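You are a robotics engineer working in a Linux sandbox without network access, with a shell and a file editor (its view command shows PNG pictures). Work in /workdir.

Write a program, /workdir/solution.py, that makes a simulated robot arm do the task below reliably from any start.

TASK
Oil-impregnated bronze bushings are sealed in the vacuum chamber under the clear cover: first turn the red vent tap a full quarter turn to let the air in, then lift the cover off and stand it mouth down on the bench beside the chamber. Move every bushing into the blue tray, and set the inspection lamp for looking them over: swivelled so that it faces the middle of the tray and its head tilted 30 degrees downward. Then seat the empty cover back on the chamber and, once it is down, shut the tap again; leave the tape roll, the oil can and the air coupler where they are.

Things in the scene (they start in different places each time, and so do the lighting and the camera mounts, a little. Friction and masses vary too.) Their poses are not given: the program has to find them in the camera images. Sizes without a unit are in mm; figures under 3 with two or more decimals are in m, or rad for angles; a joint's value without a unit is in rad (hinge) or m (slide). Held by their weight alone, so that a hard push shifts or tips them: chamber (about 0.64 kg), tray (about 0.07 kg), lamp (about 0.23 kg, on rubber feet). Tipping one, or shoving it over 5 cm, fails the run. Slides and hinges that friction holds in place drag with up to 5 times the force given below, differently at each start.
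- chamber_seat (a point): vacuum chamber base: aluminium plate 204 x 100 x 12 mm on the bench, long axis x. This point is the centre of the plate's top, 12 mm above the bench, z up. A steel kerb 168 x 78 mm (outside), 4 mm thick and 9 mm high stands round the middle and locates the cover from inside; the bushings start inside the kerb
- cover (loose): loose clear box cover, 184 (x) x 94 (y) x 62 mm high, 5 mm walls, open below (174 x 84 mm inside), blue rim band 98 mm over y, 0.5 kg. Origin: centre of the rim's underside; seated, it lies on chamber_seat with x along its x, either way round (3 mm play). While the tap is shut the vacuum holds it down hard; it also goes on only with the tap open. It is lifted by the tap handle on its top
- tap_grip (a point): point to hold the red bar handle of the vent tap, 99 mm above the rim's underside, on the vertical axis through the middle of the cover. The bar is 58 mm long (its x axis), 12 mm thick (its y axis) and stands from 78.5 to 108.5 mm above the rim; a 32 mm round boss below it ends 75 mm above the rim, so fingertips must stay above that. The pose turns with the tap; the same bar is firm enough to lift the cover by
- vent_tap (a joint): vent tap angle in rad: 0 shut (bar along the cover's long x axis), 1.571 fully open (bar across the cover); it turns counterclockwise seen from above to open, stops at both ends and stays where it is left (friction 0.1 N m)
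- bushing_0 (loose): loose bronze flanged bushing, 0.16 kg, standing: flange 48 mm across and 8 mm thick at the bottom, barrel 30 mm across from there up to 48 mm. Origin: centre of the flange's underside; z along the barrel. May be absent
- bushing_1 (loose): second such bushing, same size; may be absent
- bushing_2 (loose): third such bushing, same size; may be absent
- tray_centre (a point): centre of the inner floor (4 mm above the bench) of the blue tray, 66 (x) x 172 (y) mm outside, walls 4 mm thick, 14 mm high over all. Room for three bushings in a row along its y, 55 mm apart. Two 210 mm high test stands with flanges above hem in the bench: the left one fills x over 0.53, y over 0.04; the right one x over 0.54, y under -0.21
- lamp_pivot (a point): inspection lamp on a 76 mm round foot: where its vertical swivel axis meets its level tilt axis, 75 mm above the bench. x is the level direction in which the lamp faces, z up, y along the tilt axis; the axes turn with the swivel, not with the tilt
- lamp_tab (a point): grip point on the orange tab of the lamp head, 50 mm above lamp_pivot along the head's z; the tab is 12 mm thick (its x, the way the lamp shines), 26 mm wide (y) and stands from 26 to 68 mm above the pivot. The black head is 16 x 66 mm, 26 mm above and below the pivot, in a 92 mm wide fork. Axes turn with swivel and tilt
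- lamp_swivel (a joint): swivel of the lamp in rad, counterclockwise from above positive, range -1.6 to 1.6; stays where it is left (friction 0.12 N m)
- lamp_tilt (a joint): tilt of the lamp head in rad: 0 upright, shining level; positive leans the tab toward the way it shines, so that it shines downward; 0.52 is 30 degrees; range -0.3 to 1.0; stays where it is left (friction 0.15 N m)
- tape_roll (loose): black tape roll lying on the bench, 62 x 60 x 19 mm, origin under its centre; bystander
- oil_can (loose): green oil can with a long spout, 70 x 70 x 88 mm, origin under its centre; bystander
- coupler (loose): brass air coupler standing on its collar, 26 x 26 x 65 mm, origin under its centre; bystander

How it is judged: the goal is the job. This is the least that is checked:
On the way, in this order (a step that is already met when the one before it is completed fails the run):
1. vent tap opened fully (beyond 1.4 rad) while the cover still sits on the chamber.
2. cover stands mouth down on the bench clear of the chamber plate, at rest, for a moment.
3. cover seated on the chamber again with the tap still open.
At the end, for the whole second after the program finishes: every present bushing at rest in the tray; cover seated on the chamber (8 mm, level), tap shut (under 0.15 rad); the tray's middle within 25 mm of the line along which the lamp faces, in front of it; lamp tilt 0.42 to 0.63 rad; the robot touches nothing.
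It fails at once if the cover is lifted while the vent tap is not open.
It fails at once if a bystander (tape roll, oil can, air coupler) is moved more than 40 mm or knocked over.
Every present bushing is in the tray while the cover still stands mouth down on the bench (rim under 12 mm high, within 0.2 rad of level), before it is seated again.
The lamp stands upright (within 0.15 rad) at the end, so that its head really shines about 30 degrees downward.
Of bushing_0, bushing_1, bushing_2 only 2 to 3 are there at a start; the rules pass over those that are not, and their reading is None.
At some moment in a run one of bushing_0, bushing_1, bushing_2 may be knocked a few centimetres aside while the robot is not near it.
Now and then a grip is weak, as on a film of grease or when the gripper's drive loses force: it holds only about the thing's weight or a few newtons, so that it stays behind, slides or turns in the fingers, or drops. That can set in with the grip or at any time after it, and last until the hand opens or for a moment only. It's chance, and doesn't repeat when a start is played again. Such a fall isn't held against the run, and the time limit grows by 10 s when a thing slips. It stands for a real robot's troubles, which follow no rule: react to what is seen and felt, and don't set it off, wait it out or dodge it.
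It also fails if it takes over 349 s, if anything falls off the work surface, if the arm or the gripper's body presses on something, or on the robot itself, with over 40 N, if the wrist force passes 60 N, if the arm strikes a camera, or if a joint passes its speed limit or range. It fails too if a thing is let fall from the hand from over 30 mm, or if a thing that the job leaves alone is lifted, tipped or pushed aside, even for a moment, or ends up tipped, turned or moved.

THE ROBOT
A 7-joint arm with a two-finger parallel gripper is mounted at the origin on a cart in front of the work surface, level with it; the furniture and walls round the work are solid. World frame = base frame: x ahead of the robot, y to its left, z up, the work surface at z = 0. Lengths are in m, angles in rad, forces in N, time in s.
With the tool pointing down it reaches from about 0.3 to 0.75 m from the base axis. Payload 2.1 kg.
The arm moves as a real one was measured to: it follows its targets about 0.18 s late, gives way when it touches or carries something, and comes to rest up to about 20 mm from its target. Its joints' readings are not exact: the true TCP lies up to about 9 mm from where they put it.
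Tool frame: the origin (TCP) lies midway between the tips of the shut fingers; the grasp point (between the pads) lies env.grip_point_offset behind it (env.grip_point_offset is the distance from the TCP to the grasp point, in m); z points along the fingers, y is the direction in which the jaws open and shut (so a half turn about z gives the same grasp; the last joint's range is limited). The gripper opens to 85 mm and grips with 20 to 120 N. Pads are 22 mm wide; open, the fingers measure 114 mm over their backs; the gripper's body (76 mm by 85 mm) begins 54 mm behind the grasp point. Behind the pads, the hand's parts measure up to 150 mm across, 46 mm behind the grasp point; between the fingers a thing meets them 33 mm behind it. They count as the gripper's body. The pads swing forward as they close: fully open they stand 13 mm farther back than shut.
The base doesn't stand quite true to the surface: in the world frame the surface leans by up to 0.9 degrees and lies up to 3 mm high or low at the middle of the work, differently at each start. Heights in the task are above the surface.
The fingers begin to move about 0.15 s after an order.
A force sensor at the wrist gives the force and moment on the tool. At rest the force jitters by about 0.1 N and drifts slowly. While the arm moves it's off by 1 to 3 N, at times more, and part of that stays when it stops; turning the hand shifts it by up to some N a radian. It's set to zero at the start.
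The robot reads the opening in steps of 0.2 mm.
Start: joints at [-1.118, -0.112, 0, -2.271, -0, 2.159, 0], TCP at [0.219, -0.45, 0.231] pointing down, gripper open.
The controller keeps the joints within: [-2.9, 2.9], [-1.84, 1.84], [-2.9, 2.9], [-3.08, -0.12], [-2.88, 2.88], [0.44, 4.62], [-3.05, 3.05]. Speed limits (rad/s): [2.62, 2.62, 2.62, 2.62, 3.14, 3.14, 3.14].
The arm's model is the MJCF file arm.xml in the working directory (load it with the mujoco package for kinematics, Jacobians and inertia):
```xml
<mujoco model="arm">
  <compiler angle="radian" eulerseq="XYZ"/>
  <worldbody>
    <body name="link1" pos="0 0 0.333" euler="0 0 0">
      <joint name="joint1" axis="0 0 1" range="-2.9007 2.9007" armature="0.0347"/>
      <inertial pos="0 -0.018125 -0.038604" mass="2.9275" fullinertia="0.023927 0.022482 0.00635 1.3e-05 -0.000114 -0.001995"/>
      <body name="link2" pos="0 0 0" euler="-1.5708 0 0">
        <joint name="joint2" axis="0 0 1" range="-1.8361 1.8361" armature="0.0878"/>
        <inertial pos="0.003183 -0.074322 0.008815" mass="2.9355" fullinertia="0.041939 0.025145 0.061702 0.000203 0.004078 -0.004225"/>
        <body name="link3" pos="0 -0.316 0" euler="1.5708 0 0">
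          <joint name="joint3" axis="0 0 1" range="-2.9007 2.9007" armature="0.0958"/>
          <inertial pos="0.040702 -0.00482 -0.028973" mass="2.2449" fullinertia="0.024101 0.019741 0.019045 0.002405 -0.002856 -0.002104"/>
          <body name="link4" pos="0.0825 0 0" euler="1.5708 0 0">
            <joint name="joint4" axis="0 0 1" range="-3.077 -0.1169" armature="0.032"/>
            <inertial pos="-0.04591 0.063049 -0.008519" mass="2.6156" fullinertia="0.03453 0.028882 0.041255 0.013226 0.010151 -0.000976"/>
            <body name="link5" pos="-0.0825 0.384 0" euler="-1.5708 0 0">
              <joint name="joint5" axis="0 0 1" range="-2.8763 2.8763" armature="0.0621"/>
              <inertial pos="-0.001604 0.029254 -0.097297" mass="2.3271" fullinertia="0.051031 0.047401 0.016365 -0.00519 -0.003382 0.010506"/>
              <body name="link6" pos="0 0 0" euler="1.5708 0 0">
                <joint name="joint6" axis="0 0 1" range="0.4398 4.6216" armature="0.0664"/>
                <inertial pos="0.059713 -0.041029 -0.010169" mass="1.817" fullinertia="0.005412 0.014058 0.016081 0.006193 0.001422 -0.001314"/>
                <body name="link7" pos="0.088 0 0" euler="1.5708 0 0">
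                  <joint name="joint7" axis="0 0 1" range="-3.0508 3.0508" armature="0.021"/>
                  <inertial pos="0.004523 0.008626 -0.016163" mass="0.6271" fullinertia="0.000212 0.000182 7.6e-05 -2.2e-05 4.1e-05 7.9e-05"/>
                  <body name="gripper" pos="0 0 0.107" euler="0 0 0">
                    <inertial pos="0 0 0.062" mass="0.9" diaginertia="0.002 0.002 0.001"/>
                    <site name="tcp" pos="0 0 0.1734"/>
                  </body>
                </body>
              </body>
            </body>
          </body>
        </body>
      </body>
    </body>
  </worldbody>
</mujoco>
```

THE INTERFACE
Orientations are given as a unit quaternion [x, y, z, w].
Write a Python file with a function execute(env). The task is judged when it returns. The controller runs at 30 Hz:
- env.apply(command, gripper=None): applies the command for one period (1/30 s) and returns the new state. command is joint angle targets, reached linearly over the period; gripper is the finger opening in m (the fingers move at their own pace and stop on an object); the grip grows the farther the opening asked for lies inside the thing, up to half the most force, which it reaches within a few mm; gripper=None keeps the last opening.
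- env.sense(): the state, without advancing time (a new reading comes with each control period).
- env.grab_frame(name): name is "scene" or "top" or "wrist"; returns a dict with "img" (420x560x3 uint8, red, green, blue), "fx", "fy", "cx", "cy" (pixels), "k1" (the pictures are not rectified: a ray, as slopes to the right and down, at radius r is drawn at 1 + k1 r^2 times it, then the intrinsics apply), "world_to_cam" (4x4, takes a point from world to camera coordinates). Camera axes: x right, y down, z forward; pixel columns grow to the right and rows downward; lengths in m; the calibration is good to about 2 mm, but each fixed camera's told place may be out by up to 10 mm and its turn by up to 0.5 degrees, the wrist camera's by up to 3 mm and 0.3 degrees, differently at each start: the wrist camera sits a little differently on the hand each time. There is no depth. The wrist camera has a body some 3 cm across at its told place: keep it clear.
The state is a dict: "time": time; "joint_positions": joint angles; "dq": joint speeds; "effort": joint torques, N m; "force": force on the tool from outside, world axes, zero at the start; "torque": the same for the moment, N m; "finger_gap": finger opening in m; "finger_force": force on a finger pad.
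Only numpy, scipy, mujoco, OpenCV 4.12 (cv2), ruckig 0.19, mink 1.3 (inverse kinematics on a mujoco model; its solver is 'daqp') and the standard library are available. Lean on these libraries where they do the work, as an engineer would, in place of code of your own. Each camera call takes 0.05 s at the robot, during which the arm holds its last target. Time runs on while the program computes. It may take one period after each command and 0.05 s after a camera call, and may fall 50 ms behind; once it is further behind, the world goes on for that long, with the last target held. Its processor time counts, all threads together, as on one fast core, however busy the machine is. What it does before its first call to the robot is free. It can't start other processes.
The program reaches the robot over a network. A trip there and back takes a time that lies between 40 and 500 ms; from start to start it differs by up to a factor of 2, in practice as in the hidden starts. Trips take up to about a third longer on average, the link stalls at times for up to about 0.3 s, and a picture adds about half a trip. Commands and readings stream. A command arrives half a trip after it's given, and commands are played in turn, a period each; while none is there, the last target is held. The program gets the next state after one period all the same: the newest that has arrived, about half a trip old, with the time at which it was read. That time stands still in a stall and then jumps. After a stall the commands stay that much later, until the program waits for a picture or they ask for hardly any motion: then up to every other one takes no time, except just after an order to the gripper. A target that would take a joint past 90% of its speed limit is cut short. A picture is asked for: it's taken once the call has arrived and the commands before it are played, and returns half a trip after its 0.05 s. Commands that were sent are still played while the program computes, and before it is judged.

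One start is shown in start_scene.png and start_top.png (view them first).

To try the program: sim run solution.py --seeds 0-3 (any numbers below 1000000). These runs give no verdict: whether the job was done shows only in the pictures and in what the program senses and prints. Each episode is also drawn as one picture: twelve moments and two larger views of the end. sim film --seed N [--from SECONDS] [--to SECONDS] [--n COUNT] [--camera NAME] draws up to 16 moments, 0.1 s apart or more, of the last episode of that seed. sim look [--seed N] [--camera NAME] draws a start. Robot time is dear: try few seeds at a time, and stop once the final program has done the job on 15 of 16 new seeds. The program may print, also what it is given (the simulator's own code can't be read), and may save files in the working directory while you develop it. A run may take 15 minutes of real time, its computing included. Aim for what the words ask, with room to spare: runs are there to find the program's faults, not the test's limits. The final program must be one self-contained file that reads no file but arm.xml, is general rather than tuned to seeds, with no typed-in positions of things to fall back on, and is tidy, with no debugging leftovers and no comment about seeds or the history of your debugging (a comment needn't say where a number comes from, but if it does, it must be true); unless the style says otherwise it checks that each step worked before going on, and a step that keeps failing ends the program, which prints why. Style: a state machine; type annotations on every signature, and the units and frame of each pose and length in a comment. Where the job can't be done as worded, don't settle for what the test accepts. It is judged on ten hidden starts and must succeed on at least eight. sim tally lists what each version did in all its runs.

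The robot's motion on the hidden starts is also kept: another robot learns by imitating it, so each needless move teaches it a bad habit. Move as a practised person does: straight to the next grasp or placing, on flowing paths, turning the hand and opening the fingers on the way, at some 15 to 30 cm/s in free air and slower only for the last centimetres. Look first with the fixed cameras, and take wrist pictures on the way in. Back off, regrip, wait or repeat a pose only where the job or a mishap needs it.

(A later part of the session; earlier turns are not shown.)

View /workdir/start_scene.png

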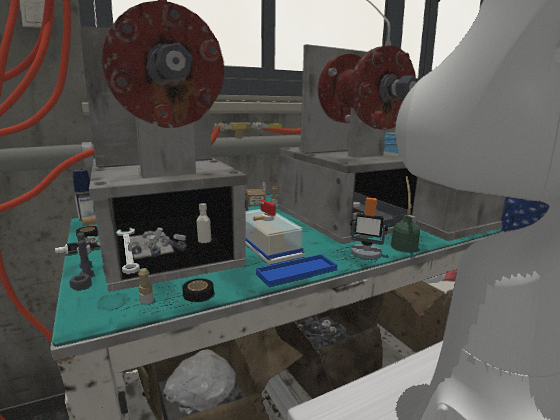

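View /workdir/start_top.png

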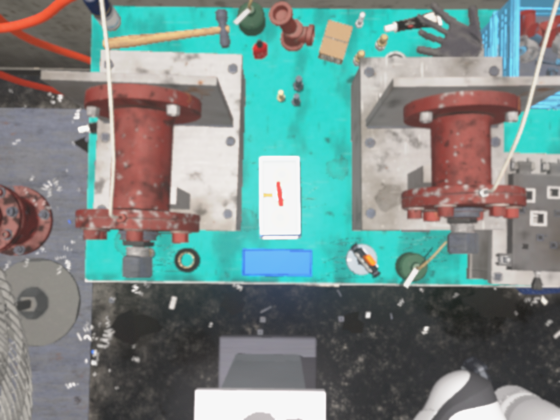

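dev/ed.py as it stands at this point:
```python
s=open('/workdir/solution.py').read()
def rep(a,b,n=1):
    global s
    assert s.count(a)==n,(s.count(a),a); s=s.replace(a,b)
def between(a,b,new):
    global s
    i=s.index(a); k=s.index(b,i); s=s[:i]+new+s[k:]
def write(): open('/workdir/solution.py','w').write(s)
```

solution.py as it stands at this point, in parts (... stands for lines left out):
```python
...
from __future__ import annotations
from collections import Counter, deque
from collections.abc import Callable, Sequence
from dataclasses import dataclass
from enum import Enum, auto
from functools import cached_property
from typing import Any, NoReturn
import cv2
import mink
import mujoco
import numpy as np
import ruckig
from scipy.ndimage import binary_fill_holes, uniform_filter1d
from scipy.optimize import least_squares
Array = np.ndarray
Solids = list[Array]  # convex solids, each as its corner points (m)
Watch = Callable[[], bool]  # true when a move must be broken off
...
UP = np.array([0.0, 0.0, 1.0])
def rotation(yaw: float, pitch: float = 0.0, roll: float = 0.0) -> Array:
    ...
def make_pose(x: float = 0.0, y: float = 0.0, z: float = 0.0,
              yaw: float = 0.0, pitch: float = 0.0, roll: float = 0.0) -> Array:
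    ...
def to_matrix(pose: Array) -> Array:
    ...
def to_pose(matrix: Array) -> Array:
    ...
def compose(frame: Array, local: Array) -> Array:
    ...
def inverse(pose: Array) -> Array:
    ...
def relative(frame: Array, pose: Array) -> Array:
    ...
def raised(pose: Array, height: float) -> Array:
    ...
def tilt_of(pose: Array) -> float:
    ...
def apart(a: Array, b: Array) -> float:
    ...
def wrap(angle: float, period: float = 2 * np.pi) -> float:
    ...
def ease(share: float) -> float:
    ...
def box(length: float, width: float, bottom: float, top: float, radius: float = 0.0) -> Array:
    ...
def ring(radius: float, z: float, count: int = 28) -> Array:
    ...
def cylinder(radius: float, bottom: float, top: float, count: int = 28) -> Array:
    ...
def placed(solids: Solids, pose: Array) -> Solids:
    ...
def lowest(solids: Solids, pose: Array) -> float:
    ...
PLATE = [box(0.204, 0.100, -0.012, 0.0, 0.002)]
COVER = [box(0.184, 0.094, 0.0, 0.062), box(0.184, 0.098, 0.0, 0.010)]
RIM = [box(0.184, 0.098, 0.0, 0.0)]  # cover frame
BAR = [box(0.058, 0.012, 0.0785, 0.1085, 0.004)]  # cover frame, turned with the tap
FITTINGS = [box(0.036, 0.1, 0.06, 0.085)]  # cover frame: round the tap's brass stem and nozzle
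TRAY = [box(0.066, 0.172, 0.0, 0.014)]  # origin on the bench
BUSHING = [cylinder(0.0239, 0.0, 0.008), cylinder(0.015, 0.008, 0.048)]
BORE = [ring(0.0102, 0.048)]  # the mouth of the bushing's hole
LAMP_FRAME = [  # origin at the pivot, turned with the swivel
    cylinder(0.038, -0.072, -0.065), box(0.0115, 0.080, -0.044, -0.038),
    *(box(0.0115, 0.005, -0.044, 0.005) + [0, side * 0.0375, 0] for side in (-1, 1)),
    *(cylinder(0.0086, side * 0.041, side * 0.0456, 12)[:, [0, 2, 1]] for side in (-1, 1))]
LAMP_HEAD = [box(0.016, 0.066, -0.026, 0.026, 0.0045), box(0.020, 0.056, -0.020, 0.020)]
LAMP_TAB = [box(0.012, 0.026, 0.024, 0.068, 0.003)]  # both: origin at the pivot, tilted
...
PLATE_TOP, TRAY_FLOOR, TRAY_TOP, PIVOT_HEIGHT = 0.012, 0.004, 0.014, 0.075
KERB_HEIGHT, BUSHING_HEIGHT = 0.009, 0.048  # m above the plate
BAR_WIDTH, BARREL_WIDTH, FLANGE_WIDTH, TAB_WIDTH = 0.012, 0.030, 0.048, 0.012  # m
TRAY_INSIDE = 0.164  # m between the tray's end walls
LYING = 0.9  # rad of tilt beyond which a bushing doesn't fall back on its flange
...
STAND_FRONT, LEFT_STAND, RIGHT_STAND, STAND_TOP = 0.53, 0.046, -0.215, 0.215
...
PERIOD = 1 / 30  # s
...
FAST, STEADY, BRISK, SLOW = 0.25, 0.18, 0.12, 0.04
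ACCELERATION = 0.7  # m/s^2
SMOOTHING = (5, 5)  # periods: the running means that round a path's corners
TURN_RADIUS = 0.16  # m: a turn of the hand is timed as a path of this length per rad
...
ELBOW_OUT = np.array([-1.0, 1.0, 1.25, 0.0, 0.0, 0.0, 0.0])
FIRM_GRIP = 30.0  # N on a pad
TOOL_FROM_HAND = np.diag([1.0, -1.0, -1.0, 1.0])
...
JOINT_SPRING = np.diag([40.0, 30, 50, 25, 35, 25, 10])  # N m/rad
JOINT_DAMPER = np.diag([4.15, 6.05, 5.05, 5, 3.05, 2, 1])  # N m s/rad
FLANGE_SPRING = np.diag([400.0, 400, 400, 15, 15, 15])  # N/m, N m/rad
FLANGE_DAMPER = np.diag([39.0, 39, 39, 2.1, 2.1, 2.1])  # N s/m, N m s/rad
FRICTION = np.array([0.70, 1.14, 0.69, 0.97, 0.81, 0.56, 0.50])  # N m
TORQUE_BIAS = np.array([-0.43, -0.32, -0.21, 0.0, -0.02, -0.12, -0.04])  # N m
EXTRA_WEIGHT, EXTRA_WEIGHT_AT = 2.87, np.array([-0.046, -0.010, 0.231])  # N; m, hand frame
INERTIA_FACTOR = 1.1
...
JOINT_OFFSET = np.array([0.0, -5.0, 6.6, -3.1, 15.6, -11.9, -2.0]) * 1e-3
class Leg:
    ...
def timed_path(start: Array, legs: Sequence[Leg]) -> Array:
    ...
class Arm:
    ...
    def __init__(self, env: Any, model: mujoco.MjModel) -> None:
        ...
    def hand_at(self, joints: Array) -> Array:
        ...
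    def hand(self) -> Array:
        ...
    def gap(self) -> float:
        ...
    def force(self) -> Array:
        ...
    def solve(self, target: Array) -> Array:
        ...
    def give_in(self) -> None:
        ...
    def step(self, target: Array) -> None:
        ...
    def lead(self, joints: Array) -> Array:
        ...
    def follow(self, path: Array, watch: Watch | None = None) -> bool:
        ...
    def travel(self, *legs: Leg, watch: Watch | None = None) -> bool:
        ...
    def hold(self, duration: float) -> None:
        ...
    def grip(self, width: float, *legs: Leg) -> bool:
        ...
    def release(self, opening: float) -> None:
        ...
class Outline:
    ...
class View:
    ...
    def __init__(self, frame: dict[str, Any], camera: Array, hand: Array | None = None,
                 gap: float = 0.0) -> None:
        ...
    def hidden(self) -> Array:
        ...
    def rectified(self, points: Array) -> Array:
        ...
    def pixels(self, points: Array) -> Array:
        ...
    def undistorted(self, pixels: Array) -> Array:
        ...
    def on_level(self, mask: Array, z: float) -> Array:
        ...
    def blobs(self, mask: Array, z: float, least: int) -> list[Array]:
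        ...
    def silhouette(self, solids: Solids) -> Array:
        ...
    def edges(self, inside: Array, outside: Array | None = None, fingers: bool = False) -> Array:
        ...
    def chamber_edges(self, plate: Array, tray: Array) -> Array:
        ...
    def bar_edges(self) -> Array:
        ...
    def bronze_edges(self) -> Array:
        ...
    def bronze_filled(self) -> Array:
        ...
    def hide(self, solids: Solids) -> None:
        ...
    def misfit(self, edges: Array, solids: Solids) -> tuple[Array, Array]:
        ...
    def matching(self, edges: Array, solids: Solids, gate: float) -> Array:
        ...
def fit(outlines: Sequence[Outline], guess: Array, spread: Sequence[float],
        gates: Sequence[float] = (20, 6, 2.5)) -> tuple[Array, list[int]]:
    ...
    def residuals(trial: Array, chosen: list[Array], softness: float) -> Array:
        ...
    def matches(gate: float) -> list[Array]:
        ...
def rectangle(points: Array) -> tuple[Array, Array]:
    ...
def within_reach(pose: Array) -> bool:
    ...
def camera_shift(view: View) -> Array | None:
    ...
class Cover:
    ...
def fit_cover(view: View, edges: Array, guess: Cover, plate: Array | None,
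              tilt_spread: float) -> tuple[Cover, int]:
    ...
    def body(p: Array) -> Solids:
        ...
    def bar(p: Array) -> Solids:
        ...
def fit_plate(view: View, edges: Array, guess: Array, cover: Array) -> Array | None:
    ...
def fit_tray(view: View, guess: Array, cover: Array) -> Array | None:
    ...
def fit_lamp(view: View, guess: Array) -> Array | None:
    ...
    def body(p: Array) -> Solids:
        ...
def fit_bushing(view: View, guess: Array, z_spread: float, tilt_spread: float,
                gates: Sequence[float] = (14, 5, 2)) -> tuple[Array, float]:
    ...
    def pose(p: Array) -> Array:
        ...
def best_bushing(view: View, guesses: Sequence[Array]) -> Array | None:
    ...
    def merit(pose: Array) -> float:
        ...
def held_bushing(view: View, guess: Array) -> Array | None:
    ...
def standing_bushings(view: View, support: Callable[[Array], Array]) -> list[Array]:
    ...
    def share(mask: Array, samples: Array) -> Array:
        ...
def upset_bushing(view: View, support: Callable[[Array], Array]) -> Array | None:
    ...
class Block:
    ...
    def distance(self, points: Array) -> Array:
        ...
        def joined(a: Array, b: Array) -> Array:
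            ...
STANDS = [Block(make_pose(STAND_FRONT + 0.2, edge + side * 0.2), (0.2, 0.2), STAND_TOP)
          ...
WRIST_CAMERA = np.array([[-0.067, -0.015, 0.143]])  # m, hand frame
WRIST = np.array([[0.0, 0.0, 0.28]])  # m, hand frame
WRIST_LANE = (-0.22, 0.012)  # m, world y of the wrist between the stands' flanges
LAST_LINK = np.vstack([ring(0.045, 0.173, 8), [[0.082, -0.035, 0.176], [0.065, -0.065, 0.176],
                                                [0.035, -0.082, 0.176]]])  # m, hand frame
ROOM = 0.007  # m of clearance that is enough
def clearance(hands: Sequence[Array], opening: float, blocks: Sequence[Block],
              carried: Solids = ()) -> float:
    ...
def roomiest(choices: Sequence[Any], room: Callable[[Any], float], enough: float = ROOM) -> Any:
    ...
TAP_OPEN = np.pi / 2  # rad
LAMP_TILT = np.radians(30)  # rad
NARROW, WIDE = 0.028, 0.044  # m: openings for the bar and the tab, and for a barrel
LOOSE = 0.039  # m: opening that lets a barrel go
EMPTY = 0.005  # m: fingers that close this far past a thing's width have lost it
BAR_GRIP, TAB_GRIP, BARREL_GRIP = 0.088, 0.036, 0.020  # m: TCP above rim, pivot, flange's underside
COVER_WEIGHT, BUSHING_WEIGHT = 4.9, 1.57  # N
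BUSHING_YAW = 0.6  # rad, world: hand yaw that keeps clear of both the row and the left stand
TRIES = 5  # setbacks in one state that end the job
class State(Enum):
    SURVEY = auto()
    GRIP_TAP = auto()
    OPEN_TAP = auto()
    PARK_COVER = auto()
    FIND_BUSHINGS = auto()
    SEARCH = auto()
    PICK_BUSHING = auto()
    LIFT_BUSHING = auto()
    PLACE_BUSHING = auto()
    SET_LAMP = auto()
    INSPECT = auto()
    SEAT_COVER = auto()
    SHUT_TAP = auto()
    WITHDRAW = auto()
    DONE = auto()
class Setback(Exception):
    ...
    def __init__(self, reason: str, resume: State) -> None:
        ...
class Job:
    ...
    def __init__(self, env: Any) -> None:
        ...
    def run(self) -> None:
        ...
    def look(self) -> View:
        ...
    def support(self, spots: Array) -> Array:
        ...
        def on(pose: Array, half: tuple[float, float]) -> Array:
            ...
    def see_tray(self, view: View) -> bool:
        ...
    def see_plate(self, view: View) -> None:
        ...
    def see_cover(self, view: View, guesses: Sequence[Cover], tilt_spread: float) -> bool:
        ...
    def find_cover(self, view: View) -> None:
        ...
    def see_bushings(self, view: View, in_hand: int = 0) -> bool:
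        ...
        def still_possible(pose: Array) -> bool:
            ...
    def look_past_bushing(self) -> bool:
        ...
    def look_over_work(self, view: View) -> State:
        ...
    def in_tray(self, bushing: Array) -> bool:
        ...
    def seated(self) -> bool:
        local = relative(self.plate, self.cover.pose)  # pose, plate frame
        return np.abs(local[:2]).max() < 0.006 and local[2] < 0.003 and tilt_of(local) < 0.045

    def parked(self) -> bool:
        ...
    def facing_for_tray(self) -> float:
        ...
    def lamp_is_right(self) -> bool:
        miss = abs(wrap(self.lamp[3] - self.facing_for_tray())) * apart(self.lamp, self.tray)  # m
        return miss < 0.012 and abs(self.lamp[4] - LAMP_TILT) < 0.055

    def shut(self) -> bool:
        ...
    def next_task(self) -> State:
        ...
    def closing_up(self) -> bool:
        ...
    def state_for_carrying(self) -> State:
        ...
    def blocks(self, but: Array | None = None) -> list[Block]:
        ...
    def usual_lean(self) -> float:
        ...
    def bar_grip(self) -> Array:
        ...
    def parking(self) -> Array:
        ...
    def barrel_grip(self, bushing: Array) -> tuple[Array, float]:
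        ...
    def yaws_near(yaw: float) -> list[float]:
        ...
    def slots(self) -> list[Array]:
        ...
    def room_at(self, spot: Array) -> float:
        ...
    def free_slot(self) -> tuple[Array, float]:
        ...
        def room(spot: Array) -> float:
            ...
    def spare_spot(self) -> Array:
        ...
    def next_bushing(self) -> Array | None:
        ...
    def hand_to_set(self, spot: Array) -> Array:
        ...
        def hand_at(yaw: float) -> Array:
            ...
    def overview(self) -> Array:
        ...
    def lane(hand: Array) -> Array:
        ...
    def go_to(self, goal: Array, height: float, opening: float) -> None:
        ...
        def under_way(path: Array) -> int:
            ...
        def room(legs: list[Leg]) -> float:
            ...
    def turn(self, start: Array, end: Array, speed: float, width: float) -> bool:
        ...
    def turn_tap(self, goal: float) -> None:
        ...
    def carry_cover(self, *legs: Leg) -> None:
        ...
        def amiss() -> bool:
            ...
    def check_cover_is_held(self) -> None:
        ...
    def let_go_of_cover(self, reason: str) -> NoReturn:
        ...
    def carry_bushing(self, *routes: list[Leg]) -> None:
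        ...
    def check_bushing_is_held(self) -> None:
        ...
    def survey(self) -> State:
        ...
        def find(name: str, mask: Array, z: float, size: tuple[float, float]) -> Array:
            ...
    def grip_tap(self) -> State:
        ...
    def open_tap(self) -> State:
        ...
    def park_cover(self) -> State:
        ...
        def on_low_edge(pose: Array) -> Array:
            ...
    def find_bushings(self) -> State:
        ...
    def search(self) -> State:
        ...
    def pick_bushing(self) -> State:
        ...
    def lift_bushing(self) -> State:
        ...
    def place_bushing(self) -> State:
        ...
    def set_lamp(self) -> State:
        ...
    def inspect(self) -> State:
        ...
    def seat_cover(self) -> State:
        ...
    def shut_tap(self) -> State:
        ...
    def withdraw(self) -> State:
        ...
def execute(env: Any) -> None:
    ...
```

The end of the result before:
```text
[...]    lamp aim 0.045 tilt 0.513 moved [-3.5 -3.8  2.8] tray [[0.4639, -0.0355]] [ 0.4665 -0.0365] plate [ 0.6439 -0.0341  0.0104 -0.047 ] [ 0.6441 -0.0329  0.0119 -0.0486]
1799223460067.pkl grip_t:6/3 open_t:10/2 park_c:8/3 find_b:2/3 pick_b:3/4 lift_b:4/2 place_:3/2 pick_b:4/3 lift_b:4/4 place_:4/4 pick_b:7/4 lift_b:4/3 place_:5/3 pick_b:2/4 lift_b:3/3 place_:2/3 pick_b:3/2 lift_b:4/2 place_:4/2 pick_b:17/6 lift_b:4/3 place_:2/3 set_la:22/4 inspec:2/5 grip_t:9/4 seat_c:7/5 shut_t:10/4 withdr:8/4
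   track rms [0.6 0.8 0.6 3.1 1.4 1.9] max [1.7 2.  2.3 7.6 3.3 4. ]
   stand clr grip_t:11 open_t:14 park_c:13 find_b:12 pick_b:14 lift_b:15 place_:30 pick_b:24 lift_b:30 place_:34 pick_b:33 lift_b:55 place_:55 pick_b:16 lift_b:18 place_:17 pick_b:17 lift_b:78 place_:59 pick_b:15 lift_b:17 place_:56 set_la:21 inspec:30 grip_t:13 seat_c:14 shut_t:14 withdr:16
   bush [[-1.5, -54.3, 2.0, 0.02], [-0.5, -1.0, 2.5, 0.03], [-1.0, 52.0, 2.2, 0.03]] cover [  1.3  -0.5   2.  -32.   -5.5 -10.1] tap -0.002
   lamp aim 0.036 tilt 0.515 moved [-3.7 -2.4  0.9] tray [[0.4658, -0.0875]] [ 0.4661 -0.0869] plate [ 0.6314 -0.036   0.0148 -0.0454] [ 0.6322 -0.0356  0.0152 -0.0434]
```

```bash
cd /workdir/dev; python show.py 3460067 | cut -c1-150 | sed -n '2,18p'
```

View /workdir/pics/a.png

```text
  4.0 grip_tap       [ 0.646 -0.053  0.183 -0.003  0.092 -0.004] err [ 1.5  0.9  0.7  3.9 -0.7 -3.8] F [-0.3 -0.2 -0.1] gap 28.1
  7.5 open_tap       [ 0.631 -0.036  0.102  1.552  0.112 -0.008] err [-0.1  1.5 -0.6  2.2  1.8 -0.7] F [-0.2  0.5  7.7] gap 10.7
 11.9 find_bushings  [ 0.647 -0.048  0.18   0.551  0.    -0.001] err [ 0.5  0.2  0.3 -7.9  0.1 -0.8] F [ 0.1 -0.5 -0.3] gap 44.0
 15.3 lift_bushing   [ 0.528 -0.034  0.069  0.546  0.     0.001] err [-0.8 -0.6 -0.7  2.2  0.5  1.3] F [ 0.3 -0.4 -2. ] gap 28.4
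 18.5 pick_bushing   [ 0.63  -0.042  0.121  0.6   -0.001 -0.   ] err [ 1.   0.1  0.2 -0.4 -0.5 -0.2] F [ 0.4 -0.7  0.1] gap 44.0
 21.6 lift_bushing   [ 0.523 -0.046  0.07   0.726 -0.     0.001] err [-0.6 -0.1 -0.6  1.5 -0.1  1.1] F [ 0.2 -0.4 -1.8] gap 28.4
 25.4 pick_bushing   [ 0.495 -0.042  0.121  0.597 -0.001 -0.   ] err [ 0.4 -0.   0.  -3.2 -0.6 -0. ] F [ 0.1 -0.   0.2] gap 44.0
 28.6 lift_bushing   [ 0.484 -0.038  0.064  0.626  0.001  0.004] err [ 1.7 -1.5 -0.2  1.4  0.6  3.6] F [ 0.3 -0.5 -2. ] gap 28.5
 31.9 pick_bushing   [ 0.691 -0.042  0.121  0.599 -0.001  0.001] err [ 1.2  0.2 -0.2 -0.5 -1.3  0.8] F [-0.1 -0.3 -0.1] gap 44.0
 35.4 lift_bushing   [ 0.526 -0.053  0.071  0.672 -0.001  0.   ] err [-0.1  0.2  0.1  0.1 -0.6  0.1] F [ 0.5 -0.7 -1.2] gap 28.5
 38.5 pick_bushing   [ 0.469 -0.046  0.12   0.601 -0.002  0.005] err [-0.8  1.5 -1.3  1.2 -1.7  5.2] F [ 0.3 -0.4 -0.2] gap 44.0
 41.2 lift_bushing   [ 0.463 -0.052  0.058  0.6    0.     0.001] err [-0.1  0.3 -0.6 -0.4  0.2  1.1] F [ 0.3 -0.7 -2.2] gap 28.5
 44.1 pick_bushing   [ 0.589 -0.041  0.121  0.6   -0.002  0.002] err [ 1.   0.8  0.2 -0.  -1.9  2.1] F [ 0.3 -0.3  0.1] gap 44.0
 47.1 lift_bushing   [ 0.526 -0.06   0.069  0.649 -0.002  0.001] err [-0.1 -0.8  0.2  0.5 -2.4  1.5] F [ 0.1 -0.4 -1.1] gap 28.5
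 50.8 set_lamp       [ 0.473 -0.228  0.202  0.783  0.002 -0.   ] err [ 0.  -0.4 -0.4  1.4  1.8 -0.4] F [ 0.  -0.4  0.5] gap 28.1
 56.2 inspect        [ 0.511 -0.145  0.214  0.256  0.001  0.006] err [-0.5  0.6 -1.1  5.7  0.6  6.1] F [-0.2 -0.3 -0. ] gap 28.1
 58.1 grip_tap       [ 0.629 -0.098  0.186  1.536  0.116  0.001] err [ 0.2  0.1  0.4  7.2 -0.6  0.6] F [ 0.  -0.5  0.1] gap 28.1
```

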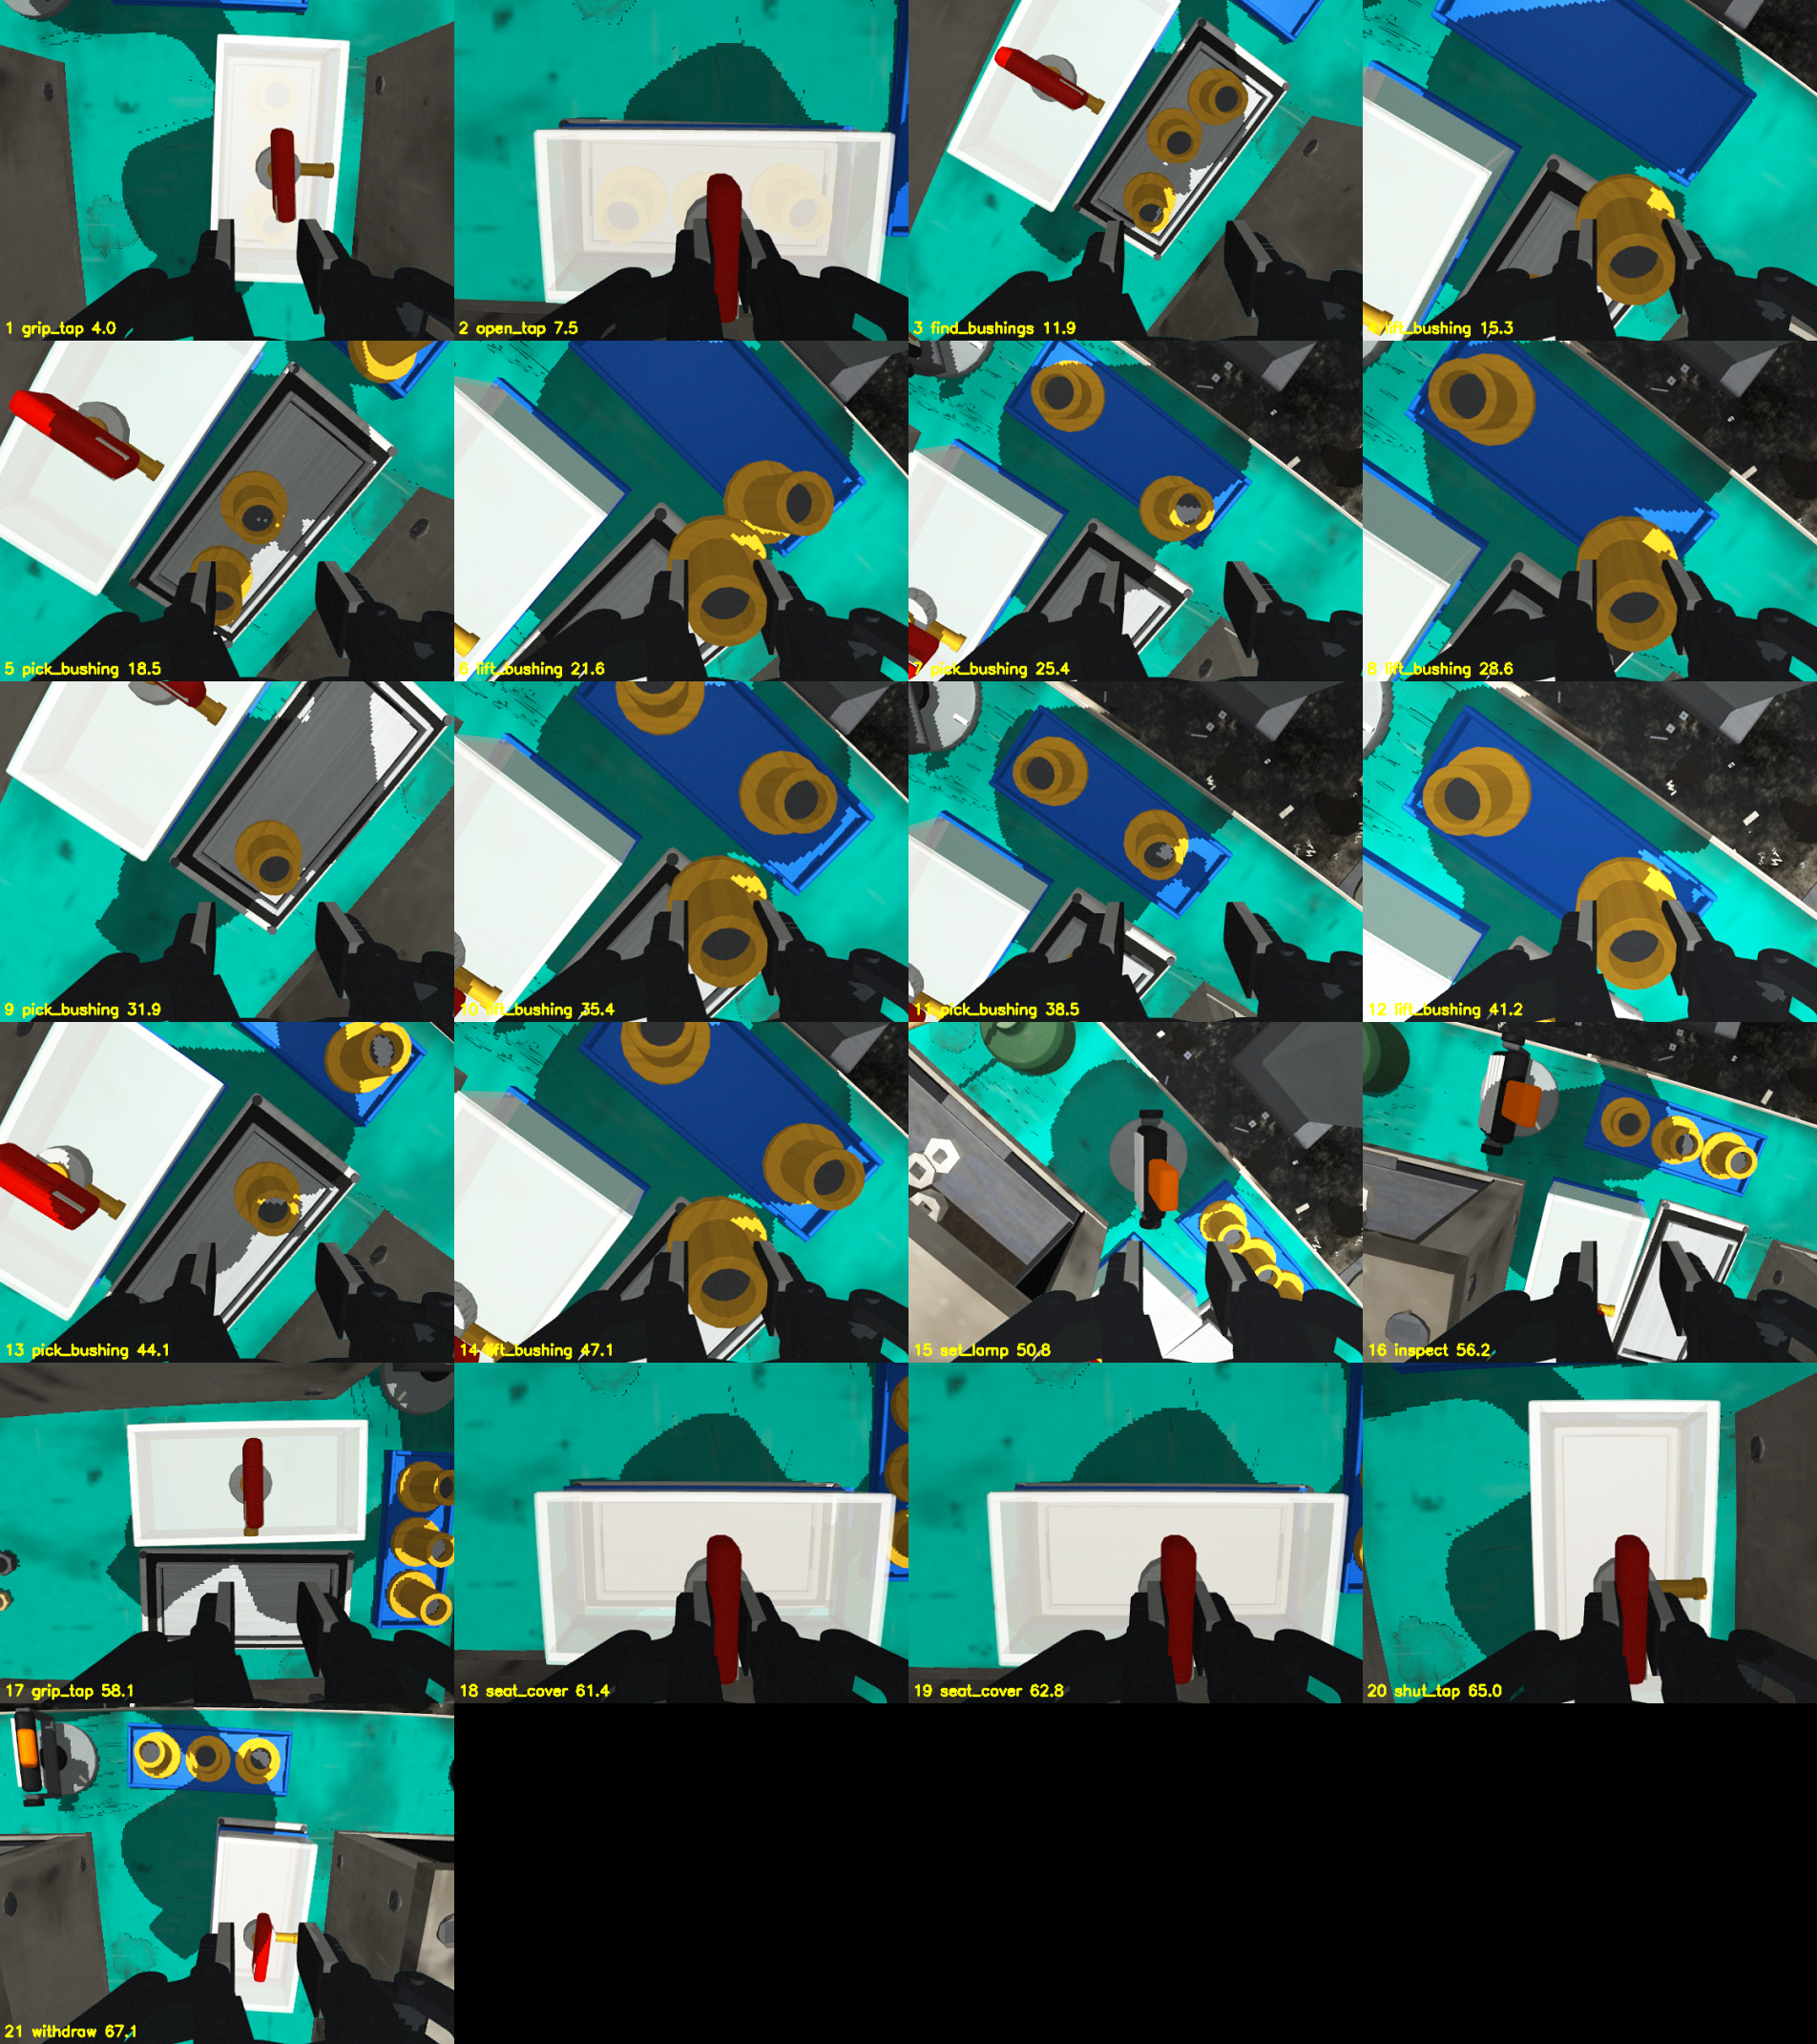

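```bash
cd /workdir/dev; cat > edit18.py <<'E'
from ed import *
rep("        return np.abs(local[:2]).max() < 0.006 and local[2] < 0.003 and tilt_of(local) < 0.045\n",
"        highest = placed(RIM, local)[0][:, 2].max()  # m above the plate\n        return np.abs(local[:2]).max() < 0.006 and highest < KERB_HEIGHT * 0.6\n")
rep("return miss < 0.012","return miss < 0.015")
write()
E
python edit18.py; cd ..; sed -n '/^# -* vision/,/^# -* job/p' solution.py
```

```text
# -------------------------------------------------------------------------------------- vision

@dataclass
class Outline:
    """Edge points of one picture and the solids whose silhouette should explain them."""
    view: View
    edges: Array  # rows of rectified position (px from the centre) and outward unit normal
    solids: Callable[[Array], Solids]  # world solids (m) for a parameter vector


class View:
    """One picture with its camera model and colour classes."""

    def __init__(self, frame: dict[str, Any], camera: Array, hand: Array | None = None,
                 gap: float = 0.0) -> None:
        self.camera = camera  # 4x4, camera to world (m)
        self.hand, self.gap = hand, gap  # hand pose and opening (m), for a wrist picture
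        self.focal = np.array([frame["fx"], frame["fy"]])  # px
        self.centre = np.array([frame["cx"], frame["cy"]])  # px
        self.k1: float = frame["k1"]
        hue, colour, self.light = cv2.split(cv2.cvtColor(frame["img"], cv2.COLOR_RGB2HSV))
        self.bench = (hue > 72) & (hue < 96) & (colour > 110) & (self.light > 35)
        self.blue = (hue >= 96) & (hue < 125) & (colour > 80) & (self.light > 50)
        self.red = ((hue < 6) | (hue > 170)) & (colour > 75) & (self.light > 45)
        warm = (hue >= 6) & (hue < 36)
        self.orange = warm & (colour > 140) & (self.light > 70)
        self.bronze = warm & (colour > 90) & (self.light > 45)

    @cached_property
    def hidden(self) -> Array:
        """Pixels that the gripper may cover."""
        if self.hand is None:
            return np.zeros(self.light.shape, bool)
        mask = ~self.silhouette(placed([box(0.04, self.gap, 0.0, 0.03)], self.hand))
        mask[:312], mask[398:] = False, True  # rows: above the knuckles, and behind the palm
        back = 0.013 * (self.gap / 0.085) ** 2  # m that the pads have swung back
        for side in (-1, 1):
            pad = box(0.022, 0.011, back - 0.001, 0.045) + [0, side * (self.gap / 2 + 0.0035), 0]
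            link = box(0.022, 0.019, back + 0.012, 0.06) + [0, side * (self.gap / 2 + 0.010), 0]
            mask |= self.silhouette(placed([pad, link], self.hand))
        return mask

    def rectified(self, points: Array) -> Array:
        """World points (m) in an undistorted picture (px from the centre)."""
        local = (points - self.camera[:3, 3]) @ self.camera[:3, :3]
        return local[..., :2] / np.maximum(local[..., 2:], 1e-3) * self.focal

    def pixels(self, points: Array) -> Array:
        """World points (m) as column and row of the picture."""
        slope = self.rectified(points) / self.focal
        squared = np.minimum((slope ** 2).sum(axis=-1, keepdims=True), 2.0)
        return slope * (1 + self.k1 * squared) * self.focal + self.centre

    def undistorted(self, pixels: Array) -> Array:
        drawn = slope = (pixels - self.centre) / self.focal
        for _ in range(5):
            slope = drawn / (1 + self.k1 * (slope ** 2).sum(axis=-1, keepdims=True))
        return slope * self.focal

    def on_level(self, mask: Array, z: float) -> Array:
        """World points (m) at which the rays of the mask's pixels meet the height `z` (m)."""
        slopes = self.undistorted(np.argwhere(mask)[:, ::-1]) / self.focal
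        rays = np.c_[slopes, np.ones(len(slopes))] @ self.camera[:3, :3].T
        return self.camera[:3, 3] + rays * (z - self.camera[2, 3]) / rays[:, 2:]

    def blobs(self, mask: Array, z: float, least: int) -> list[Array]:
        """The mask's patches of at least `least` pixels, largest first, as `on_level` points."""
        _, labels, stats, _ = cv2.connectedComponentsWithStats(mask.astype(np.uint8))
        areas = stats[1:, cv2.CC_STAT_AREA]
        return [self.on_level(labels == i + 1, z) for i in np.argsort(-areas) if areas[i] >= least]

    def silhouette(self, solids: Solids) -> Array:
        mask = np.zeros(self.light.shape, np.uint8)
        for solid in solids:
            corners = np.rint(np.clip(self.pixels(solid), -5000, 5000)).astype(np.int32)
            cv2.fillConvexPoly(mask, cv2.convexHull(corners), 1)
        return mask > 0

    def edges(self, inside: Array, outside: Array | None = None, fingers: bool = False) -> Array:
        """The border of `inside` (toward `outside` only, if given), as in `Outline.edges`."""
        kernel = np.ones((3, 3), np.uint8)
        mask = cv2.morphologyEx(inside.astype(np.uint8), cv2.MORPH_OPEN, kernel)
        mask = cv2.morphologyEx(mask, cv2.MORPH_CLOSE, kernel)
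        contours, _ = cv2.findContours(mask, cv2.RETR_LIST, cv2.CHAIN_APPROX_NONE)
        points = np.vstack([np.zeros((0, 2), int), *(c[::2, 0] for c in contours if len(c) > 30)])
        points = points[np.all((points > 3) & (points < np.array(mask.shape[::-1]) - 4), axis=1)]
        column, row = points.T
        soft = cv2.GaussianBlur(mask.astype(np.float32), (7, 7), 1.5)
        normals = np.c_[soft[row, column - 1] - soft[row, column + 1],
                        soft[row - 1, column] - soft[row + 1, column]]
        normals /= np.linalg.norm(normals, axis=1, keepdims=True) + 1e-9
        keep = fingers | ~self.hidden[row, column]
        if outside is not None:
            beyond = np.rint(points + 2.5 * normals).astype(int)
            keep &= outside[beyond[:, 1], beyond[:, 0]]
        border = points + 0.5 * normals * np.abs(normals).max(axis=1, keepdims=True)
        return np.c_[self.undistorted(border), normals][keep]

    def chamber_edges(self, plate: Array, tray: Array) -> Array:
        """Edges of the cover and the plate, given rough world poses of the plate and the tray."""
        on_plate = self.silhouette(placed([box(0.21, 0.106, -0.012, 0.0)], plate))
        on_tray = self.silhouette(placed([box(0.085, 0.2, 0.0, 0.014)], tray))
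        pale = (self.light > 115) & ~self.blue & ~self.bronze
        return self.edges(~self.bench & (pale | self.red | on_plate | self.blue & ~on_tray))

    @cached_property
    def bar_edges(self) -> Array:
        """Edges of the red patches, each made convex so as to take in its highlights."""
        mask = np.zeros(self.light.shape, np.uint8)
        patches, _ = cv2.findContours(self.red.view(np.uint8), cv2.RETR_EXTERNAL,
                                      cv2.CHAIN_APPROX_SIMPLE)
        for patch in patches:
            cv2.fillConvexPoly(mask, cv2.convexHull(patch), 1)
        return self.edges(mask, (self.light > 115) | self.bench)

    @cached_property
    def bronze_edges(self) -> Array:
        return self.edges(self.bronze)

    @cached_property
    def bronze_filled(self) -> Array:
        """The bronze pixels and the holes among them."""
        return binary_fill_holes(self.bronze)

    def hide(self, solids: Solids) -> None:
        """Leave what the world solids (m) cover out of all later searches for bushings."""
        margin = np.ones((7, 7), np.uint8)
        self.hidden = self.hidden | (cv2.dilate(self.silhouette(solids).view(np.uint8), margin) > 0)
        self.bronze_edges = self.edges(self.bronze)

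    def misfit(self, edges: Array, solids: Solids) -> tuple[Array, Array]:
        """Each edge point's signed distance (px) from the solids' silhouette, and its normal."""
        distance, normal = np.full(len(edges), np.inf), np.zeros((len(edges), 2))
        for solid in solids:
            hull = self.rectified(solid)
            hull = hull[cv2.convexHull(hull.astype(np.float32), returnPoints=False)[:, 0]]
            sides = np.concatenate([hull[1:], hull[:1]]) - hull
            outward = sides[:, ::-1] * [1, -1] / (np.hypot(*sides.T)[:, None] + 1e-12)
            beyond = edges[:, :2] @ outward.T - (hull * outward).sum(axis=1)
            side = beyond.argmax(axis=1)
            beyond = beyond[np.arange(len(edges)), side]
            nearer = beyond < distance
            distance[nearer], normal[nearer] = beyond[nearer], outward[side[nearer]]
        return distance, normal

    def matching(self, edges: Array, solids: Solids, gate: float) -> Array:
        """The edge points that run along the solids' silhouette within `gate` (px)."""
        distance, normal = self.misfit(edges, solids)
        return edges[(np.abs(distance) < gate) & ((normal * edges[:, 2:]).sum(axis=1) > 0.8)]


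def fit(outlines: Sequence[Outline], guess: Array, spread: Sequence[float],
        gates: Sequence[float] = (20, 6, 2.5)) -> tuple[Array, list[int]]:
    """Parameters, within about `spread` of `guess`, that lay the silhouettes on the edges.

    Edge points are chosen afresh within each of the `gates` (px). Also returns how many points
    of each outline the result explains.
    """
    scale, shift = np.array(spread), np.zeros(len(spread))

    def residuals(trial: Array, chosen: list[Array], softness: float) -> Array:
        distance = np.concatenate([o.view.misfit(edges, o.solids(guess + trial * scale))[0]
                                   for o, edges in zip(outlines, chosen)]) / softness
        return np.r_[np.sign(distance) * softness * np.sqrt(np.log1p(distance ** 2)), trial]

    def matches(gate: float) -> list[Array]:
        return [o.view.matching(o.edges, o.solids(guess + shift * scale), gate) for o in outlines]

    for gate in gates:
        chosen = [edges[::1 + len(edges) // 200] for edges in matches(gate)]
        shift = least_squares(residuals, shift, args=(chosen, gate / 3), method="lm",
                              x_scale=1.0, max_nfev=6, xtol=1e-3, ftol=1e-2).x
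    return guess + shift * scale, [len(edges) for edges in matches(1.5)]


def rectangle(points: Array) -> tuple[Array, Array]:
    """The rectangle round level world points: its pose, x along its length, and its sides (m)."""
    (x, y), (a, b), degrees = cv2.minAreaRect(points[:, :2].astype(np.float32))
    yaw = np.radians(degrees) + (np.pi / 2 if a < b else 0)
    return make_pose(x, y, points[0, 2], wrap(yaw, np.pi)), np.array([max(a, b), min(a, b)])


def within_reach(pose: Array) -> bool:
    """Whether a pose lies over the free part of the bench that the arm can work on."""
    x, y = pose[:2]
    return 0.39 < x < 0.78 and abs(y) < 0.45 and (x < STAND_FRONT or RIGHT_STAND < y < LEFT_STAND)


def camera_shift(view: View) -> Array | None:
    """How far (m, hand frame) the wrist camera sits from its told place, by the fingertips."""
    halfway = np.percentile(view.light[250:310, 250:410], 75) / 2 + 45  # between pad and cover
    edges = view.edges((view.light < halfway) & ~view.bench & ~view.red, fingers=True)
    tip_row = view.rectified(placed([np.array([-0.009, 0.0, 0.0])], view.hand)[0])[1]
    edges = edges[np.abs(edges[:, 1] - tip_row - 10) < 28]
    pad = np.vstack([box(0.0184, 0.0074, 0.0, 0.001), box(0.021, 0.0074, 0.020, 0.035)])
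    pads = [pad + [0, side * (view.gap + 0.0074) / 2 + 0.0003, 0] for side in (-1, 1)]
    outline = Outline(view, edges, lambda shift: placed([p - shift for p in pads], view.hand))
    shift, (count,) = fit([outline], np.zeros(3), [0.002] * 3, (20, 10, 4, 2))
    return shift if count > 35 and np.abs(shift).max() < 0.005 else None


@dataclass
class Cover:
    pose: Array  # of the rim's centre, world
    tap: float  # rad from shut


def fit_cover(view: View, edges: Array, guess: Cover, plate: Array | None,
              tilt_spread: float) -> tuple[Cover, int]:
    """The cover and how many edge points bear it out; `plate` None means seated on the plate."""
    def body(p: Array) -> Solids:
        return placed(COVER, p[:6]) + placed(PLATE, p[:6] if plate is None else plate)

    def bar(p: Array) -> Solids:
        return placed(placed(BAR, make_pose(yaw=p[6])), p[:6])

    outlines = [Outline(view, edges, body), Outline(view, view.bar_edges, bar)]
    found, (on_body, on_bar) = fit(outlines, np.r_[guess.pose, guess.tap],
                                   [0.02, 0.02, 0.01, 0.1, tilt_spread, tilt_spread, 0.2],
                                   (24, 8, 2.5))
    red = view.red[view.silhouette(bar(found)) & ~view.hidden]
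    borne_out = on_bar > 12 and red.sum() > 0.6 * len(red)
    return Cover(found[:6], found[6]), on_body + on_bar if borne_out else 0


def fit_plate(view: View, edges: Array, guess: Array, cover: Array) -> Array | None:
    """Pose of the open chamber's seat, near `guess`, beside the cover at the pose `cover`."""
    beside = placed(COVER, cover)
    outline = Outline(view, edges, lambda p: placed(PLATE, p) + beside)
    found, (count,) = fit([outline], guess[:4], [0.004, 0.004, 0.002, 0.02], (10, 4, 2))
    return make_pose(*found) if count > 60 else None


def fit_tray(view: View, guess: Array, cover: Array) -> Array | None:
    """Pose of the tray's underside, which a knock may have moved some way from `guess`."""
    edges = view.edges(view.blue, view.bench)
    edges = edges[view.misfit(edges, placed(COVER, cover))[0] > 8]
    edges = edges[view.misfit(edges, placed(TRAY, guess))[0] < 110]
    outline, best, most = Outline(view, edges, lambda p: placed(TRAY, p)), None, 40
    for x, y in ((0, 0), (0, 0.028), (0, -0.028), (0.022, 0), (-0.022, 0),
                 (0.02, 0.025), (0.02, -0.025), (-0.02, 0.025), (-0.02, -0.025)):
        found, (count,) = fit([outline], guess[:4] + [x, y, 0, 0], [0.01, 0.01, 0.0005, 0.05],
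                              (40, 12, 3))
        if count > 1.04 * most:
            best, most = make_pose(*found), count
        if most > 0.93 * len(edges):
            break
    return best


def fit_lamp(view: View, guess: Array) -> Array | None:
    """Pose of the lamp's head: at the pivot, yaw the way it faces, pitch its tilt."""
    def body(p: Array) -> Solids:
        return placed(LAMP_FRAME, p[:4]) + placed(LAMP_HEAD + LAMP_TAB, p)

    outlines = [Outline(view, view.edges(~view.bench), body),
                Outline(view, view.edges(view.orange), lambda p: placed(LAMP_TAB, p))]
    found, (on_body, on_tab) = fit(outlines, guess[:5], [0.02, 0.02, 0.002, 0.3, 0.15],
                                   (25, 10, 3))
    return make_pose(*found) if on_body > 80 and on_tab > 30 else None


def fit_bushing(view: View, guess: Array, z_spread: float, tilt_spread: float,
                gates: Sequence[float] = (14, 5, 2)) -> tuple[Array, float]:
    """Pose of a bushing near `guess`, and the share of the edges round it that it explains."""
    def pose(p: Array) -> Array:
        return compose(guess + make_pose(*p[:3]), make_pose(pitch=p[3], roll=p[4]))

    edges = view.bronze_edges
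    edges = edges[view.misfit(edges, placed(BUSHING, guess))[0] < 1.5 * gates[0]]
    outlines = [Outline(view, edges, lambda p: placed(BUSHING, pose(p)))]
    if tilt_of(guess) < LYING:
        outlines.append(Outline(view, edges * [1, 1, -1, -1], lambda p: placed(BORE, pose(p))))
    spread = [0.01, 0.01, z_spread, tilt_spread, tilt_spread]
    found, counts = fit(outlines, np.zeros(5), spread, gates)
    around = len(view.matching(edges, placed(BUSHING, pose(found)), 8.0))
    return pose(found), counts[0] / max(around, 40)


def best_bushing(view: View, guesses: Sequence[Array]) -> Array | None:
    """The bushing pose, fitted from rough guesses, that best fills and outlines a bronze patch."""
    def merit(pose: Array) -> float:
        solids = placed(BUSHING, pose)
        filled = view.bronze_filled[view.silhouette(solids) & ~view.hidden]
        on_bore = view.matching(view.bronze_edges * [1, 1, -1, -1], placed(BORE, pose), 2.0)
        return (len(view.matching(view.bronze_edges, solids, 2.0)) + len(on_bore)
                + filled.sum() / 60 - (~filled).sum() / 15)

    rough = sorted((fit_bushing(view, g, 0.002, 0.2, (22,))[0] for g in guesses), key=merit)
    fits = [fit_bushing(view, g, 0.002, 0.2, (10, 4, 2)) for g in rough[-4:]]
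    pose, quality = max(fits, key=lambda result: merit(result[0]))
    return pose if quality > 0.7 and merit(pose) > 60 else None


def held_bushing(view: View, guess: Array) -> Array | None:
    """Pose of the bushing in the fingers, which may have slid down or turned from `guess`."""
    pose, quality = fit_bushing(view, guess, 0.003, 0.06)
    if quality > 0.95 and tilt_of(relative(guess, pose)) < 0.05 and apart(guess, pose) < 0.004:
        return pose
    turns = [make_pose(pitch=pitch, roll=roll) for pitch in (-0.4, -0.2, 0.0, 0.2, 0.4)
             for roll in (-0.12, 0.12)]
    return best_bushing(view, [raised(guess, -0.01), raised(guess, -0.02),
                               *(compose(pose, turn) for turn in turns)])


def standing_bushings(view: View, support: Callable[[Array], Array]) -> list[Array]:
    """Poses of the bushings that stand in full view; `support` gives the z (m) under x, y."""
    x, y = np.meshgrid(np.arange(0.40, 0.80, 0.004), np.arange(-0.22, 0.12, 0.004))
    spots = np.c_[x.ravel(), y.ravel()]
    spots = np.c_[spots, support(spots)]
    bronze = view.bronze & ~view.hidden

    def share(mask: Array, samples: Array) -> Array:
        """For each spot, the share of the samples (m, bushing frame) that fall on the mask."""
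        pixels = view.pixels(spots[:, None] + samples).astype(np.float32)
        return cv2.remap(mask.astype(np.float32), pixels, None, cv2.INTER_LINEAR).mean(axis=1)

    spots = spots[share(bronze, ring(0.019, 0.008, 3)) > 0.3]
    if not len(spots):
        return []
    samples = np.vstack([ring(0.021, 0.008, 12), ring(0.0125, BUSHING_HEIGHT, 8)])
    score = share(bronze, samples) / np.maximum(share(~view.hidden, samples), 0.7)
    found = []
    while score.max() > 0.75 and len(found) < 3:
        spot = spots[score.argmax()]
        score[np.hypot(*(spots[:, :2] - spot[:2]).T) < 0.04] = 0
        pose, quality = fit_bushing(view, make_pose(*spot), 0.0015, 0.1)
        if quality > 0.85 and tilt_of(pose) < 0.1:
            found.append(pose)
    return found


def upset_bushing(view: View, support: Callable[[Array], Array]) -> Array | None:
    """Pose of a bushing that leans on something or lies, in the largest bronze patch in sight."""
    patches = [patch.mean(axis=0) for patch in view.blobs(view.bronze & ~view.hidden, 0.03, 900)]
    middle = next((patch for patch in patches if within_reach(patch)), None)  # m, world
    if middle is None:
        return None
    floor, guesses = support(middle[None, :2])[0], []
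    for tilt, count in ((0.3, 6), (1.78, 10)):
        for yaw in np.arange(count) * 2 * np.pi / count:
            pose = compose(make_pose(*middle, yaw, tilt), make_pose(z=-0.019))
            guesses.append(raised(pose, floor - lowest(BUSHING, pose)))
    pose = best_bushing(view, guesses)
    if pose is None or view.hidden[view.silhouette(placed(BUSHING, pose))].mean() > 0.6:
        return None
    return pose if tilt_of(pose) < 0.8 or 1.3 < tilt_of(pose) < 2.1 else None


# ----------------------------------------------------------------------------------- clearance

@dataclass
class Block:
    """An upright obstacle with rounded corners that stands on the bench."""
    pose: Array  # of its middle, world
    half: tuple[float, float]  # m along its x and y, without the rounding
    top: float  # m, world z
    radius: float = 0.0  # m

    def distance(self, points: Array) -> Array:
        """Signed distance (m) of world points."""
        def joined(a: Array, b: Array) -> Array:
            return np.hypot(np.maximum(a, 0), np.maximum(b, 0)) + np.minimum(np.maximum(a, b), 0)

        beyond = np.abs((points - self.pose[:3]) @ rotation(self.pose[3]))[:, :2] - self.half
        return joined(joined(*beyond.T) - self.radius, points[:, 2] - self.top)


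STANDS = [Block(make_pose(STAND_FRONT + 0.2, edge + side * 0.2), (0.2, 0.2), STAND_TOP)
          for edge, side in ((LEFT_STAND, 1), (RIGHT_STAND, -1))]
WRIST_CAMERA = np.array([[-0.067, -0.015, 0.143]])  # m, hand frame
WRIST = np.array([[0.0, 0.0, 0.28]])  # m, hand frame
WRIST_LANE = (-0.22, 0.012)  # m, world y of the wrist between the stands' flanges
LAST_LINK = np.vstack([ring(0.045, 0.173, 8), [[0.082, -0.035, 0.176], [0.065, -0.065, 0.176],
                                                [0.035, -0.082, 0.176]]])  # m, hand frame
ROOM = 0.007  # m of clearance that is enough


def clearance(hands: Sequence[Array], opening: float, blocks: Sequence[Block],
              carried: Solids = ()) -> float:
    """Least distance (m) from the blocks of the hand, at any of its poses, and what it carries.

    `carried` is given in the hand frame.
    """
    inner, knuckle = opening / 2, 0.061 + 0.14 * opening
    profile = [(0.011, inner, 0.0), (0.011, inner + 0.008, 0.0), (0.014, inner + 0.017, 0.02),
               (0.017, inner + 0.02, 0.045), (0.013, knuckle, 0.075), (0.013, knuckle, 0.095),
               (0.032, 0.035, 0.075)]  # m, hand frame: half thickness, half width, height
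    gripper = np.array([[a * x, b * y, z] for x, y, z in profile
                        for a in (-1, 0, 1) for b in (-1, 1)])
    parts = [np.vstack([gripper, LAST_LINK, *carried]), WRIST_CAMERA, WRIST]
    points, cameras, wrists = (np.vstack(p) for p in zip(*(placed(parts, h) for h in hands)))
    lane = wrists[wrists[:, 0] > STAND_FRONT, 1]
    return min(*(b.distance(points).min() for b in blocks),
               *(b.distance(cameras).min() - 0.016 for b in blocks),
               *(lane - WRIST_LANE[0]), *(WRIST_LANE[1] - lane))


def roomiest(choices: Sequence[Any], room: Callable[[Any], float], enough: float = ROOM) -> Any:
    """The first choice whose `room` is `enough` (m), or else the first with about the most."""
    rooms = []
    for choice in choices:
        rooms.append(room(choice))
        if rooms[-1] >= enough:
            return choice
    return next(c for c, r in zip(choices, rooms) if r >= max(rooms) - 0.0005)


# ----------------------------------------------------------------------------------------- job
```

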